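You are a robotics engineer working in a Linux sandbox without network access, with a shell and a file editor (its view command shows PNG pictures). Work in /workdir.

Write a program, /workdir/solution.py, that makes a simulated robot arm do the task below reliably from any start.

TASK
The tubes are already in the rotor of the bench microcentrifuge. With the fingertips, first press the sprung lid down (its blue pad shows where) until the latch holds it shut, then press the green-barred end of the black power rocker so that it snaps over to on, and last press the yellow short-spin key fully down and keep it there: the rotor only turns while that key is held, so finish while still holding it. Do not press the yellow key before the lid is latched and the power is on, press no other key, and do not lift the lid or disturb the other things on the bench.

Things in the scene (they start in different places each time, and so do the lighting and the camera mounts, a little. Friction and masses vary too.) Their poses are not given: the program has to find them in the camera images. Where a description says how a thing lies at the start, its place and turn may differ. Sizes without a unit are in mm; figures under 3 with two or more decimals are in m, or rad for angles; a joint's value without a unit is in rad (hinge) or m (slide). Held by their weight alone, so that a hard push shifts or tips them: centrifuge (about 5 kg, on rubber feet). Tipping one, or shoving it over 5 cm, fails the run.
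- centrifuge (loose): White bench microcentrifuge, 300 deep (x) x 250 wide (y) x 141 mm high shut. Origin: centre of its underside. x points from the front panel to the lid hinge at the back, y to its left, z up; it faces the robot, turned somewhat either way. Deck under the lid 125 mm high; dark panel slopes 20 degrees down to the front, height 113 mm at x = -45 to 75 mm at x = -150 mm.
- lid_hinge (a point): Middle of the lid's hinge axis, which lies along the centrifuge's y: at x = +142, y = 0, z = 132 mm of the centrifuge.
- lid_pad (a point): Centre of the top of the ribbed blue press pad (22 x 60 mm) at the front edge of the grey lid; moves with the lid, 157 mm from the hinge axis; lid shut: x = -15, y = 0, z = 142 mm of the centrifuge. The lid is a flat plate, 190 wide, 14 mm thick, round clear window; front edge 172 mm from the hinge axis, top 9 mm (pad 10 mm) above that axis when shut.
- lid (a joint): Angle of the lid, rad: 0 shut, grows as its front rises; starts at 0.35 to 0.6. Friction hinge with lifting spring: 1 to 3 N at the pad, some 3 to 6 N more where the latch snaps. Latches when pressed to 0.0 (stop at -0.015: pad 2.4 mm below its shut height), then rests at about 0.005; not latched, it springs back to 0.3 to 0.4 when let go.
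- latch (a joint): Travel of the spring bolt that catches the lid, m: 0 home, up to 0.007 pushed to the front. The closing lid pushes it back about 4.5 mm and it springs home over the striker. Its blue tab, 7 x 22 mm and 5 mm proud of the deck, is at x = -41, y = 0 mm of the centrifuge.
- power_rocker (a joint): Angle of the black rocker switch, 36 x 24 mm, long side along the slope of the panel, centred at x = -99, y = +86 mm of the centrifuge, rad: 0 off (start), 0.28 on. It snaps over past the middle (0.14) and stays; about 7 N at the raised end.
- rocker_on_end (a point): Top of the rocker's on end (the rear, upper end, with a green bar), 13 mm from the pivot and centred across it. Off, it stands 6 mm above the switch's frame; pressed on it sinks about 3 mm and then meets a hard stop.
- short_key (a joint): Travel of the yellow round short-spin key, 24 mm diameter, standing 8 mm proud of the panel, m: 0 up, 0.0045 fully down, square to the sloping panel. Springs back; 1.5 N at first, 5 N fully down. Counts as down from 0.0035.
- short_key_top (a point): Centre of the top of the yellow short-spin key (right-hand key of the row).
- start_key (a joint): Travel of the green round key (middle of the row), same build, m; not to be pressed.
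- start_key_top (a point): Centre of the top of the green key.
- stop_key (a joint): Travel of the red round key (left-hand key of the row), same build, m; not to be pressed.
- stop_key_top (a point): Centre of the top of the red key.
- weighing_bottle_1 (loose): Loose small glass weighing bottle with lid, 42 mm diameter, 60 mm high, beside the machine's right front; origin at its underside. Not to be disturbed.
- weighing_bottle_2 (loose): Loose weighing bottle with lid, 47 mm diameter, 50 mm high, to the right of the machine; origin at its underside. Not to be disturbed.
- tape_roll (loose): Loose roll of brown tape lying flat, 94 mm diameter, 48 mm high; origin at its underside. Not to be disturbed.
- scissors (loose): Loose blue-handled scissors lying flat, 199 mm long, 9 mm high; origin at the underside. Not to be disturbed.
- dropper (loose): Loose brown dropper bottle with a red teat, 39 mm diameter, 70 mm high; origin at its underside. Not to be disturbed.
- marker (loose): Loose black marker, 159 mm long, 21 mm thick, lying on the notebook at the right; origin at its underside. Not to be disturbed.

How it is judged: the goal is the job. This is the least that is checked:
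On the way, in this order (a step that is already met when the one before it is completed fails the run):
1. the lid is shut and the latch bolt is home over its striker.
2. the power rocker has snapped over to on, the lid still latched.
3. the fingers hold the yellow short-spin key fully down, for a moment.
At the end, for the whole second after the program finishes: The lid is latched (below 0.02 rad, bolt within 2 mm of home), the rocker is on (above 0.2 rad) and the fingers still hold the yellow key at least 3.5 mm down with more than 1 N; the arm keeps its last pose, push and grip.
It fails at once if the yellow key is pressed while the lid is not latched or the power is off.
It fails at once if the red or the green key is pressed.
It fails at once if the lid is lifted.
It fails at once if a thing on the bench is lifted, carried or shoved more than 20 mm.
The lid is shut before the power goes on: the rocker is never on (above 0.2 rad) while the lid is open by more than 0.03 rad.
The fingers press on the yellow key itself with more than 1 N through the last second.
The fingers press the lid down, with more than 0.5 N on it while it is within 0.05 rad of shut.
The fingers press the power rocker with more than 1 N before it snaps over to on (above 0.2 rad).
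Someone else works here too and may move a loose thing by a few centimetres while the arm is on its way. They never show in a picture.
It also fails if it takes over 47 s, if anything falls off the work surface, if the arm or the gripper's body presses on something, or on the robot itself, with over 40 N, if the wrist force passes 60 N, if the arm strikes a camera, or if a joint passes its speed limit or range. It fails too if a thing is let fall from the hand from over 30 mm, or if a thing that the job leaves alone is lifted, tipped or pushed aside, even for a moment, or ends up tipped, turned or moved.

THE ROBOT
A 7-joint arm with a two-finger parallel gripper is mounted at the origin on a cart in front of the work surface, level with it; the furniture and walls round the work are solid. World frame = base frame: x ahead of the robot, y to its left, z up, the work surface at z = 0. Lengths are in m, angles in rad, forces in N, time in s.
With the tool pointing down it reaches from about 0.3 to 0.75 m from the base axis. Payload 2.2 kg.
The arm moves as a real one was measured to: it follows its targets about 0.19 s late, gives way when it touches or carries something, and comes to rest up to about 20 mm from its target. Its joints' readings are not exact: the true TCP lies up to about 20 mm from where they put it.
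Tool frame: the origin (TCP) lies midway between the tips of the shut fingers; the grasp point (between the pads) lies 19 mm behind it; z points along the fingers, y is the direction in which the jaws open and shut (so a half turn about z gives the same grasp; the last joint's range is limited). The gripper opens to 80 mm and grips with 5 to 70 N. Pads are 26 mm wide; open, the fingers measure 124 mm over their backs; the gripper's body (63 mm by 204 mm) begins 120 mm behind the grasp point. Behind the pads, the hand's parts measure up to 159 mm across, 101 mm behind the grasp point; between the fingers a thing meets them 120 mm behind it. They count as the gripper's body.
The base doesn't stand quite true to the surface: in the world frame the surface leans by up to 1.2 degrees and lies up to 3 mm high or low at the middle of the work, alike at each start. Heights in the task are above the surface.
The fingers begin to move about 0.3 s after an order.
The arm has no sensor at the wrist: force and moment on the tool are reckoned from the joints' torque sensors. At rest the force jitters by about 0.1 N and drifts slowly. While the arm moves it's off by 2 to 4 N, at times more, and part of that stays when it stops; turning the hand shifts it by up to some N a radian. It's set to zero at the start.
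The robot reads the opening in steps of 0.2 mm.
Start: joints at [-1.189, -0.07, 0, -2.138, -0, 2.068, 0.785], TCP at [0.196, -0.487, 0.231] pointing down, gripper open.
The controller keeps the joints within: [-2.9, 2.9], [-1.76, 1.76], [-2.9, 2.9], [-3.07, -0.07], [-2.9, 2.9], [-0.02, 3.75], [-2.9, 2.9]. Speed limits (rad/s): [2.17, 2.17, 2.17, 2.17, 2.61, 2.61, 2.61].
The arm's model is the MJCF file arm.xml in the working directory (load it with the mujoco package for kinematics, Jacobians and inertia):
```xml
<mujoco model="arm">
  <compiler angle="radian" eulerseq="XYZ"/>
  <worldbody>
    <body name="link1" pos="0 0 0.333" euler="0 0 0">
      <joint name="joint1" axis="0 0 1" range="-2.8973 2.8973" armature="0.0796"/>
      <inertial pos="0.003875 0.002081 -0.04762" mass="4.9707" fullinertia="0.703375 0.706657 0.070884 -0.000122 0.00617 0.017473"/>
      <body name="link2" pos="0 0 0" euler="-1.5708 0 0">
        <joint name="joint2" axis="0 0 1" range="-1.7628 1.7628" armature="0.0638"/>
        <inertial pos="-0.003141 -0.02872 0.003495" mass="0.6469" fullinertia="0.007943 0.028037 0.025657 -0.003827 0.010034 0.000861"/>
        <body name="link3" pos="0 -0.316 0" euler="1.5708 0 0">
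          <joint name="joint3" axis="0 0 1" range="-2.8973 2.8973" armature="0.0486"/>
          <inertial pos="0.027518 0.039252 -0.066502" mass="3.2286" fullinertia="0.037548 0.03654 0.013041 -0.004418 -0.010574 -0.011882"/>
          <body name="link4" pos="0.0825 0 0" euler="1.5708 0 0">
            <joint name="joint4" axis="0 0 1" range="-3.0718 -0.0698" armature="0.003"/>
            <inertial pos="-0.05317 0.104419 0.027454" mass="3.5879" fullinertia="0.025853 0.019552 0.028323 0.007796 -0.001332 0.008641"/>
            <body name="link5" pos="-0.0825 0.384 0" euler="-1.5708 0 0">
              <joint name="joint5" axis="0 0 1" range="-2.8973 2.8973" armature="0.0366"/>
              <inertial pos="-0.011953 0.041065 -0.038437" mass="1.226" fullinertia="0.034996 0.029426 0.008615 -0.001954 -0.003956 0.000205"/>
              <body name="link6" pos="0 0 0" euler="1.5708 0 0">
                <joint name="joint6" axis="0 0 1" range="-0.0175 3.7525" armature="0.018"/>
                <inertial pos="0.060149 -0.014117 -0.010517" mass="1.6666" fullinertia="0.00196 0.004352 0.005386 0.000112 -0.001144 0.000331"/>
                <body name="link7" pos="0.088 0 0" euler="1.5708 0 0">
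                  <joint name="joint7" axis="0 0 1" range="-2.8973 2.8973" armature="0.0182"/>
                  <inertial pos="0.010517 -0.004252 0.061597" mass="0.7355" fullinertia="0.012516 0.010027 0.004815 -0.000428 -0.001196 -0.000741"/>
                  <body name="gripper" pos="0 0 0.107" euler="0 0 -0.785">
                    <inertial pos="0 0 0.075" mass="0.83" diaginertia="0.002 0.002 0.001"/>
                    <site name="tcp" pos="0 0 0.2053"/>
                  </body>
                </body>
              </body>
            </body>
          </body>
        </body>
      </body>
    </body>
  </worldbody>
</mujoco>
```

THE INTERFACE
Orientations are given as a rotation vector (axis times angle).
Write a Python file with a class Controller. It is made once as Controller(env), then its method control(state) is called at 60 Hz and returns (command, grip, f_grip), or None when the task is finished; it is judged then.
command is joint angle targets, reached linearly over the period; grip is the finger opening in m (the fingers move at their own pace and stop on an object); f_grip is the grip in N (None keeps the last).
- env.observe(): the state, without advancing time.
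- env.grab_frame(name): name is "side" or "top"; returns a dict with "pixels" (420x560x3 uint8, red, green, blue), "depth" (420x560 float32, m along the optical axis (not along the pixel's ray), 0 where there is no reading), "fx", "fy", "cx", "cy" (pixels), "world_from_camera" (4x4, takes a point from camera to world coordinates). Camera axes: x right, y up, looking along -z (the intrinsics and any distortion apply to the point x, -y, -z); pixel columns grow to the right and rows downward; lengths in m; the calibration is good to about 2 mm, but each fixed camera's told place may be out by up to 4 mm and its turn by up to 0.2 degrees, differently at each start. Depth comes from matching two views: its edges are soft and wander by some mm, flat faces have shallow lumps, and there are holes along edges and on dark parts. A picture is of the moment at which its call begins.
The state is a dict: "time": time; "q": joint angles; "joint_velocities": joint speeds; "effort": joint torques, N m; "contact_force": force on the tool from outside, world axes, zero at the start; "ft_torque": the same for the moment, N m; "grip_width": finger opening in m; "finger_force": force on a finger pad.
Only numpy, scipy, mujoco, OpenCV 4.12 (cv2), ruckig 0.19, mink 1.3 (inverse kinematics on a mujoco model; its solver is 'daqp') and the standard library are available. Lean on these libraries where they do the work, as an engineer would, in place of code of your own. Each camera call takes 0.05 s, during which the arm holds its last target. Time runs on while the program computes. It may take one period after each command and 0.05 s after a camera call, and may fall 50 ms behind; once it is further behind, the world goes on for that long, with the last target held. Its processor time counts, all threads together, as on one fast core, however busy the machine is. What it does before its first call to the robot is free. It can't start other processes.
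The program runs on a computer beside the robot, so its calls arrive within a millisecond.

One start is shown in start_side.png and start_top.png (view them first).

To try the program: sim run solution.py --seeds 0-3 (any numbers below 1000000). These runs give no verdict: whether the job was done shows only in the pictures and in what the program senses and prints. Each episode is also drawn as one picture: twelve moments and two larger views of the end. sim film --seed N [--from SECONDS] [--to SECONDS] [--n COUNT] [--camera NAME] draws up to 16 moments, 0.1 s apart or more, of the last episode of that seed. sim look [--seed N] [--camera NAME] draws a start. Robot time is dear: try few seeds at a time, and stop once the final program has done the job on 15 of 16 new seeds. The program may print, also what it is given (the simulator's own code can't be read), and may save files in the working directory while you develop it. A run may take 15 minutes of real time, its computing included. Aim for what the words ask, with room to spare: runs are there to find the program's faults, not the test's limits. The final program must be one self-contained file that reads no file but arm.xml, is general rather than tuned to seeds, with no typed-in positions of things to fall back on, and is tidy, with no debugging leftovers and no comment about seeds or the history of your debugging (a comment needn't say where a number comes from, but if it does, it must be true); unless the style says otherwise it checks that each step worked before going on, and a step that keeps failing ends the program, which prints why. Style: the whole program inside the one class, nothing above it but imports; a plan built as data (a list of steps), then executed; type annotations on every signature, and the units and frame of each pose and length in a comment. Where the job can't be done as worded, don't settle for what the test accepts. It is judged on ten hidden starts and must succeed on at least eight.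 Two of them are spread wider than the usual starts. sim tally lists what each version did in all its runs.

View /workdir/start_side.png

View /workdir/start_top.png

```bash
cd /workdir; ls -la; sim --help; nproc; python -V; cat arm.xml | head -5
```

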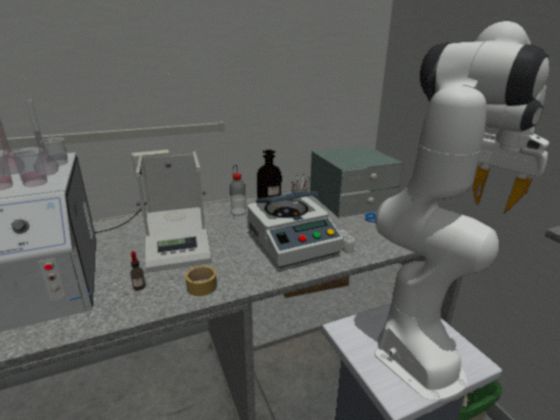

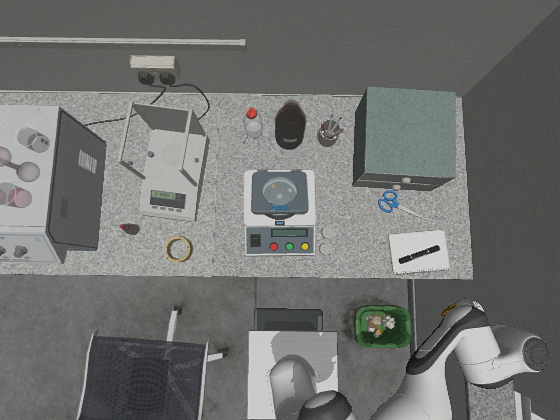

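```text
total 748
drwxr-xr-x  3 agent agent   4096 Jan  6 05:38 .
drwxr-xr-x 23 root  root    4096 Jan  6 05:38 ..
-rw-r--r--  1 agent agent   2540 Jan  1  1970 arm.xml
drwxr-xr-x  2 agent agent   4096 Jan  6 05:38 pics
-rw-r--r--  1 agent agent 336215 Jan  1  1970 start_side.png
-rw-r--r--  1 agent agent 406557 Jan  1  1970 start_top.png
usage: sim [-h] {run,look,film,tally} ...

positional arguments:
  {run,look,film,tally}

options:
  -h, --help            show this help message and exit
4
Python 3.13.15
<mujoco model="arm">
  <compiler angle="radian" eulerseq="XYZ"/>
  <worldbody>
    <body name="link1" pos="0 0 0.333" euler="0 0 0">
      <joint name="joint1" axis="0 0 1" range="-2.8973 2.8973" armature="0.0796"/>
```

```bash
cd /workdir; sim run --help; sim look --help; sim film --help; sim tally; ls pics; python -c "
import cv2
for n,(x,y) in dict(side=(240,170),top=(225,150)).items():
    a=cv2.imread(f'start_{n}.png');print(a.shape)
    cv2.imwrite(f'/tmp/{n}.png',cv2.resize(a[y:y+120,x:x+120],None,fx=7,fy=7,interpolation=cv2.INTER_CUBIC))
"
```

View /tmp/top.png

View /tmp/side.png

```text
usage: sim run [-h] [--seeds SEEDS] [--film] program

positional arguments:
  program

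options:
  -h, --help     show this help message and exit
  --seeds SEEDS
  --film
usage: sim look [-h] [--seed SEED] [--camera CAMERA]

options:
  -h, --help       show this help message and exit
  --seed SEED
  --camera CAMERA
usage: sim film [-h] [--seed SEED] [--from START] [--to STOP] [--n N]
                [--camera CAMERA]

options:
  -h, --help       show this help message and exit
  --seed SEED
  --from START
  --to STOP
  --n N
  --camera CAMERA
no runs yet
(420, 560, 3)
(420, 560, 3)
```

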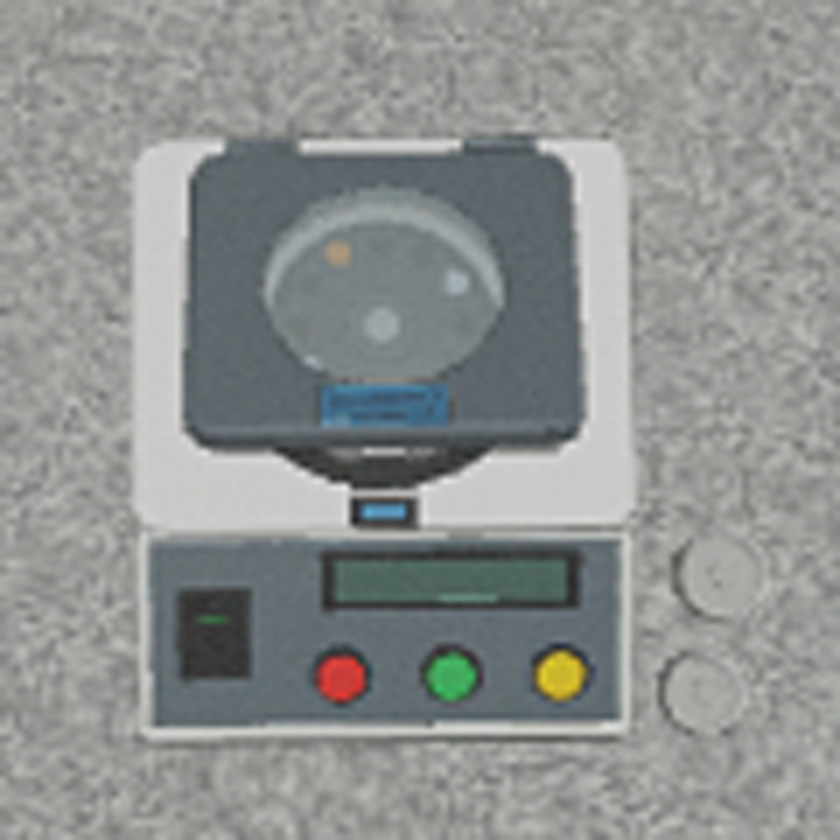

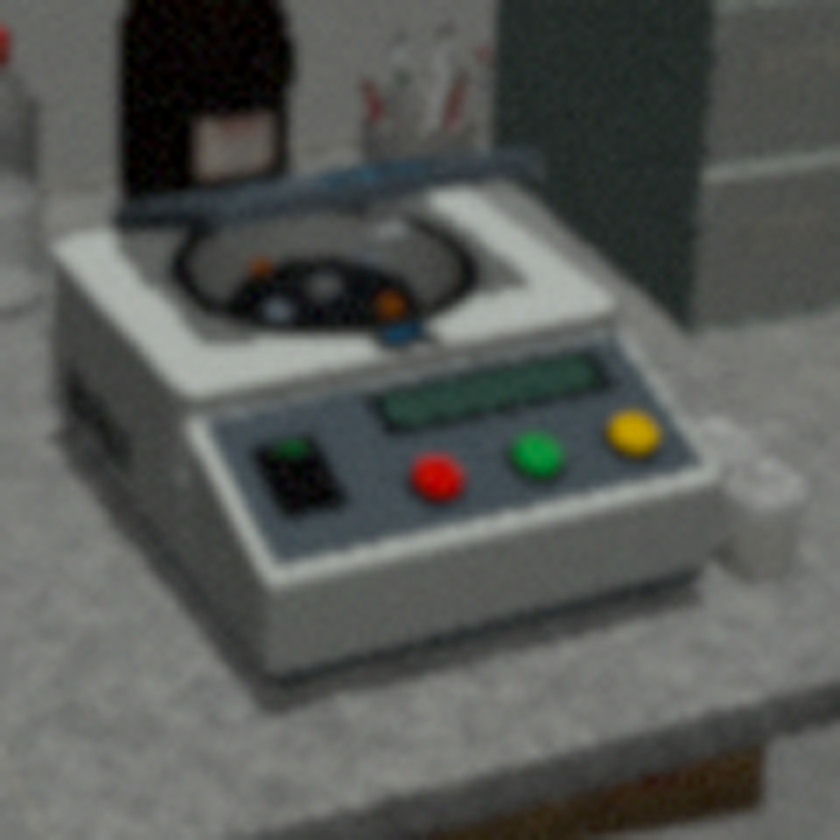

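```bash
cd /workdir; mkdir -p dev data; cat > dev/grab.py <<'E'
import numpy as np, pickle, os, glob
class Controller:
    def __init__(s, env):
        n=len(glob.glob('data/start_*.pkl'))
        d=dict(state=env.observe(),top=env.grab_frame('top'),side=env.grab_frame('side'),top2=env.grab_frame('top'))
        k='%08x'%(int(abs(d['top']['world_from_camera'][:3,3].sum())*1e9)%2**32)
        pickle.dump(d,open(f'data/start_{k}.pkl','wb'))
        print(k,d['state']); 
        for c in('top','side'): print({k:v for k,v in d[c].items() if k not in('pixels','depth')})
    def control(s,st): return None
E
time sim run dev/grab.py --seeds 0-5; ls data pics
```

```text
seed 0: ran (1.45 s)
  peaks (forces smoothed over 0.04 s; joint_speed as a share of its limit): {'wrist_N': 0.05, 'joint_speed': 0.0}
  printed:
    70105aad {'time': 0.0, 'q': array([-1.18897102e+00, -6.48467549e-02,  1.17128265e-06, -2.13768470e+00,
           -1.30570669e-07,  2.06798975e+00,  7.85005928e-01]), 'joint_velocities': array([-1.13639402e-03, -2.82327944e-04, -1.05527933e-03,  3.42390950e-04,
            6.69737596e-04,  7.61331216e-04,  1.70293141e-05]), 'effort': array([-6.12400215e-01, -2.87185813e+01, -6.49147285e-01,  2.30168623e+01,
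            5.46774281e-01,  2.47306589e+00,  1.48734963e-02]), 'contact_force': array([0., 0., 0.]), 'ft_torque': array([-0.00180645, -0.00116848, -0.00271718]), 'finger_force': 0.0, 'grip_width': 0.08056}
    {'fx': 395.07737064538816, 'fy': 395.07737064538816, 'cx': 278.3445549628771, 'cy': 209.55602584174204, 'world_from_camera': array([[ 0.00405846,  0.98438392, -0.17598814,  0.35728905],
           [-0.99998235,  0.00323129, -0.00498645,  0.07961027],
           [-0.00433992,  0.17600527,  0.98437966,  1.44322066],
           [ 0.        ,  0.        ,  0.        ,  1.        ]])}
    {'fx': 364.7489186457032, 'fy': 364.7489186457032, 'cx': 284.0502328080485, 'cy': 204.9073692042453, 'world_from_camera': array([[-0.42882746,  0.32776156, -0.84183096, -0.5512002 ],
           [-0.90283683, -0.1879897 ,  0.38671117,  0.57100794],
           [-0.0315065 ,  0.92586837,  0.37653035,  0.65023321],
           [ 0.        ,  0.        ,  0.        ,  1.        ]])}
seed 1: ran (1.45 s)
  peaks (forces smoothed over 0.04 s; joint_speed as a share of its limit): {'wrist_N': 0.05, 'joint_speed': 0.0}
  printed:
    6f587ad0 {'time': 0.0, 'q': array([-1.18896718e+00, -6.48432363e-02, -4.18300629e-06, -2.13768852e+00,
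            9.53993300e-07,  2.06799991e+00,  7.84998339e-01]), 'joint_velocities': array([-9.92343071e-04,  8.35098950e-05,  8.24145106e-04,  1.19458931e-03,
            7.93391903e-04,  1.35943178e-05,  2.99251384e-04]), 'effort': array([-6.06150679e-01, -2.86720788e+01, -6.26791845e-01,  2.30722183e+01,
            5.88198103e-01,  2.49092610e+00,  1.41453925e-02]), 'contact_force': array([0., 0., 0.]), 'ft_torque': array([ 0.00268134, -0.00613479,  0.00181504]), 'finger_force': 0.0, 'grip_width': 0.08056}
    {'fx': 395.07737064538816, 'fy': 395.07737064538816, 'cx': 278.3445549628771, 'cy': 209.55602584174204, 'world_from_camera': array([[-1.92627461e-02,  9.88261033e-01, -1.51555523e-01,
             3.59594152e-01],
           [-9.99813041e-01, -1.92951920e-02,  1.25668995e-03,
             6.81843324e-02],
           [-1.68235520e-03,  1.51551395e-01,  9.88447947e-01,
             1.44029110e+00],
           [ 0.00000000e+00,  0.00000000e+00,  0.00000000e+00,
             1.00000000e+00]])}
    {'fx': 364.7489186457032, 'fy': 364.7489186457032, 'cx': 284.0502328080485, 'cy': 204.9073692042453, 'world_from_camera': array([[-0.44049259,  0.35166163, -0.82601476, -0.53411326],
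           [-0.89748044, -0.19529813,  0.39545859,  0.5760515 ],
           [-0.02225153,  0.91552867,  0.40163681,  0.67355864],
           [ 0.        ,  0.        ,  0.        ,  1.        ]])}
seed 2: ran (1.45 s)
  peaks (forces smoothed over 0.04 s; joint_speed as a share of its limit): {'wrist_N': 0.05, 'joint_speed': 0.0}
  printed:
    6f8ecebf {'time': 0.0, 'q': array([-1.18896201e+00, -6.48431049e-02, -1.71370361e-06, -2.13768506e+00,
           -3.22310726e-06,  2.06800299e+00,  7.85000898e-01]), 'joint_velocities': array([ 4.62768605e-04,  4.76547794e-04,  3.50897607e-04, -3.75768612e-04,
            6.71786059e-04, -4.89042695e-04, -5.25463388e-06]), 'effort': array([ -0.61323914, -28.71476278,  -0.69629348,  23.01635504,
             0.55951413,   2.47622195,  -0.03542629]), 'contact_force': array([0., 0., 0.]), 'ft_torque': array([ 0.00067529,  0.00352302, -0.00191877]), 'finger_force': 0.0, 'grip_width': 0.08056}
    {'fx': 395.07737064538816, 'fy': 395.07737064538816, 'cx': 278.3445549628771, 'cy': 209.55602584174204, 'world_from_camera': array([[-0.02862729,  0.98487851, -0.17086486,  0.34361019],
           [-0.99949146, -0.03060518, -0.00895241,  0.06143792],
           [-0.01404639,  0.17052168,  0.9852538 ,  1.46658191],
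           [ 0.        ,  0.        ,  0.        ,  1.        ]])}
    {'fx': 364.7489186457032, 'fy': 364.7489186457032, 'cx': 284.0502328080485, 'cy': 204.9073692042453, 'world_from_camera': array([[-0.41198771,  0.33489487, -0.84741463, -0.52948789],
           [-0.91043408, -0.18915414,  0.36787293,  0.56980209],
           [-0.03709323,  0.92307429,  0.38282888,  0.66833665],
           [ 0.        ,  0.        ,  0.        ,  1.        ]])}
seed 3: ran (1.45 s)
  peaks (forces smoothed over 0.04 s; joint_speed as a share of its limit): {'wrist_N': 0.05, 'joint_speed': 0.0}
  printed:
    7031c05d {'time': 0.0, 'q': array([-1.18896574e+00, -6.48437957e-02, -5.54840506e-06, -2.13768549e+00,
            6.12132616e-06,  2.06799789e+00,  7.85002109e-01]), 'joint_velocities': array([-5.14333459e-05,  6.70966485e-04, -4.33847862e-04, -1.46409289e-04,
            1.94530752e-04, -1.33352288e-03, -1.33717587e-04]), 'effort': array([-5.66026996e-01, -2.86949046e+01, -6.72015050e-01,  2.29738865e+01,
            5.58305152e-01,  2.50321316e+00,  2.38506598e-02]), 'contact_force': array([0., 0., 0.]), 'ft_torque': array([-0.00178455, -0.00248085, -0.00379365]), 'finger_force': 0.0, 'grip_width': 0.08056}
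    {'fx': 395.07737064538816, 'fy': 395.07737064538816, 'cx': 278.3445549628771, 'cy': 209.55602584174204, 'world_from_camera': array([[-0.01230048,  0.98722862, -0.15883432,  0.35917898],
           [-0.99984557, -0.01413716, -0.01043872,  0.06091772],
           [-0.01255087,  0.15868139,  0.98725007,  1.462212  ],
           [ 0.        ,  0.        ,  0.        ,  1.        ]])}
    {'fx': 364.7489186457032, 'fy': 364.7489186457032, 'cx': 284.0502328080485, 'cy': 204.9073692042453, 'world_from_camera': array([[-0.38901044,  0.36449836, -0.84605663, -0.5518079 ],
           [-0.92111516, -0.13918661,  0.36355736,  0.56647844],
           [ 0.01475631,  0.9207432 ,  0.38989001,  0.66423677],
           [ 0.        ,  0.        ,  0.        ,  1.        ]])}
seed 4: ran (1.45 s)
  peaks (forces smoothed over 0.04 s; joint_speed as a share of its limit): {'wrist_N': 0.05, 'joint_speed': 0.0}
  printed:
    6f377cd7 {'time': 0.0, 'q': array([-1.18896628e+00, -6.48430747e-02, -2.79786534e-06, -2.13768241e+00,
            1.75487616e-06,  2.06799762e+00,  7.84993777e-01]), 'joint_velocities': array([-0.00043612, -0.0003118 , -0.00069169,  0.00057472,  0.00057234,
           -0.00093147, -0.00013627]), 'effort': array([ -0.59655091, -28.75239746,  -0.68900857,  23.02488305,
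             0.5371506 ,   2.53744152,  -0.04669151]), 'contact_force': array([0., 0., 0.]), 'ft_torque': array([ 0.00704639, -0.00506101,  0.00756701]), 'finger_force': 0.0, 'grip_width': 0.08056}
    {'fx': 395.07737064538816, 'fy': 395.07737064538816, 'cx': 278.3445549628771, 'cy': 209.55602584174204, 'world_from_camera': array([[-0.03133164,  0.98357757, -0.17774558,  0.36142187],
           [-0.99950401, -0.03139633,  0.00244941,  0.06669838],
           [-0.00317138,  0.17773416,  0.98407343,  1.43778716],
           [ 0.        ,  0.        ,  0.        ,  1.        ]])}
    {'fx': 364.7489186457032, 'fy': 364.7489186457032, 'cx': 284.0502328080485, 'cy': 204.9073692042453, 'world_from_camera': array([[-0.41671447,  0.34900658, -0.83937087, -0.5450115 ],
           [-0.90900225, -0.1518596 ,  0.38814117,  0.57800774],
           [ 0.0079973 ,  0.92473406,  0.38052985,  0.67387118],
           [ 0.        ,  0.        ,  0.        ,  1.        ]])}
seed 5: ran (1.45 s)
  peaks (forces smoothed over 0.04 s; joint_speed as a share of its limit): {'wrist_N': 0.05, 'joint_speed': 0.0}
  printed:
    6f5dc05c {'time': 0.0, 'q': array([-1.18896545e+00, -6.48471457e-02, -3.79617448e-06, -2.13769135e+00,
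            2.48421829e-06,  2.06799280e+00,  7.84992614e-01]), 'joint_velocities': array([-6.34477987e-04, -7.47564248e-04,  6.01098513e-05,  3.27034607e-04,
            6.28744729e-04, -1.97656653e-03, -7.07412346e-04]), 'effort': array([ -0.57715484, -28.76369212,  -0.6463883 ,  22.9524817 ,
             0.52875911,   2.46467313,   0.03385046]), 'contact_force': array([0., 0., 0.]), 'ft_torque': array([-0.0005955 ,  0.00159397,  0.00255514]), 'finger_force': 0.0, 'grip_width': 0.08056}
    {'fx': 395.07737064538816, 'fy': 395.07737064538816, 'cx': 278.3445549628771, 'cy': 209.55602584174204, 'world_from_camera': array([[-0.01829464,  0.98296726, -0.1828679 ,  0.33465863],
           [-0.99981389, -0.01910567, -0.00267415,  0.06704873],
           [-0.00612241,  0.18278494,  0.98313386,  1.4667077 ],
           [ 0.        ,  0.        ,  0.        ,  1.        ]])}
    {'fx': 364.7489186457032, 'fy': 364.7489186457032, 'cx': 284.0502328080485, 'cy': 204.9073692042453, 'world_from_camera': array([[-0.41475973,  0.34572656, -0.84169324, -0.52176942],
           [-0.90926963, -0.19273324,  0.36889381,  0.56615562],
           [-0.03468588,  0.9183284 ,  0.39429665,  0.65849379],
           [ 0.        ,  0.        ,  0.        ,  1.        ]])}
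6 run
data:
start_6f377cd7.pkl
start_6f587ad0.pkl
start_6f5dc05c.pkl
start_6f8ecebf.pkl
start_70105aad.pkl
start_7031c05d.pkl

pics:

real	0m16.291s
user	0m0.037s
sys	0m0.004s
```

```bash
cd /workdir; ls run; cat > dev/v1.py <<'E'
import numpy as np,pickle,glob,cv2
np.set_printoptions(precision=4,suppress=True,linewidth=150)
def cloud(f):
    v,u=np.mgrid[:420,:560];d=f['depth']
    p=np.stack([(u-f['cx'])/f['fx']*d,-(v-f['cy'])/f['fy']*d,-d],-1)
    T=f['world_from_camera'];return p@T[:3,:3].T+T[:3,3]
rows=[]
for k in ['70105aad','6f587ad0','6f8ecebf','7031c05d','6f377cd7','6f5dc05c']:
    D=pickle.load(open(f'data/start_{k}.pkl','rb'));r=[]
    for c,(x,y) in dict(top=(205,130),side=(220,150)).items():
        f=D[c];P=cloud(f);z=P[...,2].copy()
        zi=cv2.applyColorMap(np.clip((z+.02)/.27*255,0,255).astype('u1'),cv2.COLORMAP_TURBO);zi[f['depth']==0]=0
        for im in (f['pixels'][...,::-1],zi): r.append(cv2.resize(im[y:y+160,x:x+160],None,fx=2.5,fy=2.5,interpolation=cv2.INTER_NEAREST))
        hsv=cv2.cvtColor(f['pixels'],cv2.COLOR_RGB2HSV)
        m=(hsv[...,1]>110)&(hsv[...,2]>50)&(P[...,2]>.06)&(P[...,2]<.26)&(P[...,0]>.3)&(abs(P[...,1])<.3)&(f['depth']>0)
        n,l,st,ce=cv2.connectedComponentsWithStats(m.astype('u1'))
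        print(k,c)
        for i in range(1,n):
            if st[i,4]>4: print('  ',st[i,4],np.median(hsv[l==i],0),np.median(P[l==i],0))
    rows.append(np.hstack(r))
    d=D['top']['depth']-D['top2']['depth'];print('ddiff',np.std(d[(D['top']['depth']>0)&(D['top2']['depth']>0)&(abs(d)<.02)]))
cv2.imwrite('/tmp/a.png',np.vstack(rows[:3]));cv2.imwrite('/tmp/b.png',np.vstack(rows[3:]))
E
python dev/v1.py
```

View /tmp/a.png

View /tmp/b.png

```text
70105aad top
   84 [  2. 192. 184.] [0.8998 0.1543 0.1832]
   6 [  2. 146. 110.] [ 0.8568 -0.1345  0.0792]
   93 [101. 165. 126.] [0.6089 0.0776 0.232 ]
   16 [101. 141. 159.] [0.5571 0.0603 0.1257]
   42 [ 27. 242. 216.] [ 0.5074 -0.0468  0.0906]
   42 [ 68.5 180.  151. ] [0.4926 0.0051 0.0919]
   5 [ 67. 173.  90.] [0.4843 0.1279 0.1072]
   43 [  1. 219. 193.] [0.4756 0.0564 0.0935]
70105aad side
   40 [  2.  192.5 103.5] [0.9051 0.1561 0.165 ]
   9 [ 13. 215.  62.] [0.615  0.0582 0.1051]
   9 [102. 146.  66.] [0.5601 0.0595 0.1158]
   35 [ 26. 238. 134.] [ 0.5078 -0.0482  0.0788]
   35 [ 70. 196.  90.] [0.4935 0.0039 0.0772]
   37 [  1. 216. 117.] [0.4773 0.0555 0.077 ]
ddiff 0.005870751
6f587ad0 top
   87 [  3. 198. 181.] [0.894  0.1594 0.1814]
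   7 [  3. 165. 108.] [ 0.8937 -0.1006  0.0819]
   5 [  1. 149.  85.] [ 0.8487 -0.1277  0.0802]
   104 [100. 167. 128.] [0.5899 0.0797 0.2056]
   16 [100.5 149.5 128.5] [0.5524 0.0645 0.1265]
   45 [ 27. 254. 223.] [ 0.5135 -0.0447  0.0914]
   43 [ 68. 185. 154.] [0.4913 0.004  0.0894]
   6 [ 68.  183.   88.5] [0.4747 0.1252 0.1066]
   45 [  2. 224. 200.] [0.4713 0.0559 0.0905]
6f587ad0 side
   41 [  2. 198. 113.] [0.8975 0.1555 0.172 ]
   6 [ 12.5 168.   84. ] [0.6938 0.1206 0.1029]
   9 [ 13. 205.  75.] [0.6252 0.0572 0.1098]
   37 [ 25. 245. 142.] [ 0.5161 -0.0519  0.0869]
   34 [ 69. 190.  99.] [ 0.4969 -0.0042  0.085 ]
   37 [  1. 208. 139.] [0.4776 0.0456 0.0849]
   5 [ 67. 204.  55.] [0.4803 0.1163 0.1015]
ddiff 0.005898067
6f8ecebf top
   75 [  3. 196. 190.] [0.9015 0.1549 0.1803]
   9 [  4. 161.  88.] [ 0.9014 -0.1053  0.0717]
   93 [101. 171. 132.] [0.5913 0.0055 0.2179]
   14 [100.  155.5 157. ] [0.5433 0.0001 0.1222]
   44 [ 27.  255.  214.5] [ 0.4795 -0.1     0.0875]
   44 [ 68.  179.5 154. ] [ 0.4712 -0.0456  0.0873]
   43 [  1. 220. 188.] [0.4623 0.0087 0.0842]
6f8ecebf side
   38 [  2.  213.5 129.5] [0.904  0.1641 0.1754]
   5 [ 12. 152.  68.] [0.6699 0.0469 0.1118]
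   9 [ 14. 210.  62.] [ 0.5961 -0.0032  0.1169]
   5 [102. 155.  68.] [0.5422 0.0071 0.1261]
   37 [ 26. 239. 139.] [ 0.4783 -0.0941  0.0864]
   37 [ 71. 203.  92.] [ 0.4725 -0.0431  0.0841]
   40 [  1. 206. 115.] [0.4637 0.0111 0.0832]
ddiff 0.005929419
7031c05d top
   87 [  2. 193. 184.] [0.8989 0.1517 0.179 ]
   7 [  2. 163. 100.] [ 0.9008 -0.1064  0.0765]
   5 [  1. 152.  87.] [ 0.8564 -0.1392  0.0731]
   98 [102.  158.5 129. ] [ 0.5668 -0.0082  0.2159]
   11 [102. 129. 174.] [ 0.516  -0.0011  0.1268]
   5 [ 68. 160.  96.] [0.4825 0.0916 0.0996]
   45 [  1. 218. 193.] [0.4415 0.0366 0.0862]
   42 [ 69. 182. 169.] [ 0.4334 -0.0186  0.0875]
   46 [ 26.  232.  211.5] [ 0.4244 -0.0736  0.0844]
7031c05d side
   34 [  2.  200.5  95. ] [0.9064 0.1551 0.1718]
   6 [ 13.  206.5  60.5] [ 0.5837 -0.0313  0.1097]
   5 [ 68. 121.  71.] [0.4812 0.0952 0.1054]
   41 [ 25. 245. 144.] [ 0.4277 -0.0727  0.0867]
   43 [  2. 202. 126.] [0.4452 0.037  0.087 ]
   39 [ 70. 200. 107.] [ 0.436  -0.0182  0.0856]
ddiff 0.0059310887
6f377cd7 top
   87 [  2. 194. 200.] [0.8939 0.1533 0.1795]
   11 [  2. 149. 105.] [ 0.8897 -0.1039  0.0753]
   94 [101.  159.  139.5] [0.6304 0.0506 0.2253]
   16 [101.  144.5 144.5] [0.576  0.0585 0.1292]
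   5 [ 69. 185. 142.] [0.5386 0.152  0.0992]
   42 [  2. 217. 219.] [0.5003 0.0917 0.0883]
   45 [ 69. 178. 177.] [0.4945 0.0371 0.0899]
   44 [ 29.  246.  217.5] [ 0.4875 -0.0176  0.0846]
6f377cd7 side
   43 [  2. 176. 100.] [0.9024 0.1593 0.1684]
   10 [ 11.5 174.5  66. ] [0.6154 0.0392 0.1216]
   35 [ 27. 227. 136.] [ 0.4843 -0.0148  0.0877]
   33 [ 69. 174. 103.] [0.4964 0.037  0.0852]
   37 [  1. 190. 132.] [0.5031 0.0911 0.0857]
ddiff 0.005795715
6f5dc05c top
   84 [  2.5 195.  200.5] [0.8981 0.1524 0.18  ]
   5 [  1. 174. 107.] [ 0.8969 -0.1059  0.0645]
   88 [101.  162.  132.5] [ 0.6198 -0.0293  0.2223]
   12 [100.5 140.5 157.5] [ 0.5714 -0.0091  0.1204]
   5 [ 69. 187. 142.] [0.5517 0.0901 0.1016]
   40 [  2. 223. 216.] [0.5032 0.0386 0.0881]
   43 [ 70. 184. 180.] [ 0.4853 -0.0135  0.0839]
   43 [ 29. 231. 216.] [ 0.466  -0.0623  0.0873]
6f5dc05c side
   46 [  2.  200.5 121.5] [0.8935 0.1578 0.177 ]
   5 [ 13. 135.  76.] [ 0.7004 -0.0277  0.116 ]
   10 [ 12.5 193.5  63.5] [ 0.6096 -0.0438  0.1188]
   10 [101.5 146.   72.5] [ 0.57   -0.0103  0.1278]
   38 [ 28.  253.5 167. ] [ 0.4566 -0.0596  0.0921]
   39 [  1. 207. 164.] [0.4982 0.0415 0.0923]
   39 [ 70. 188. 136.] [ 0.4784 -0.0086  0.0931]
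ddiff 0.0058900067
ls: cannot access 'run': No such file or directory
```

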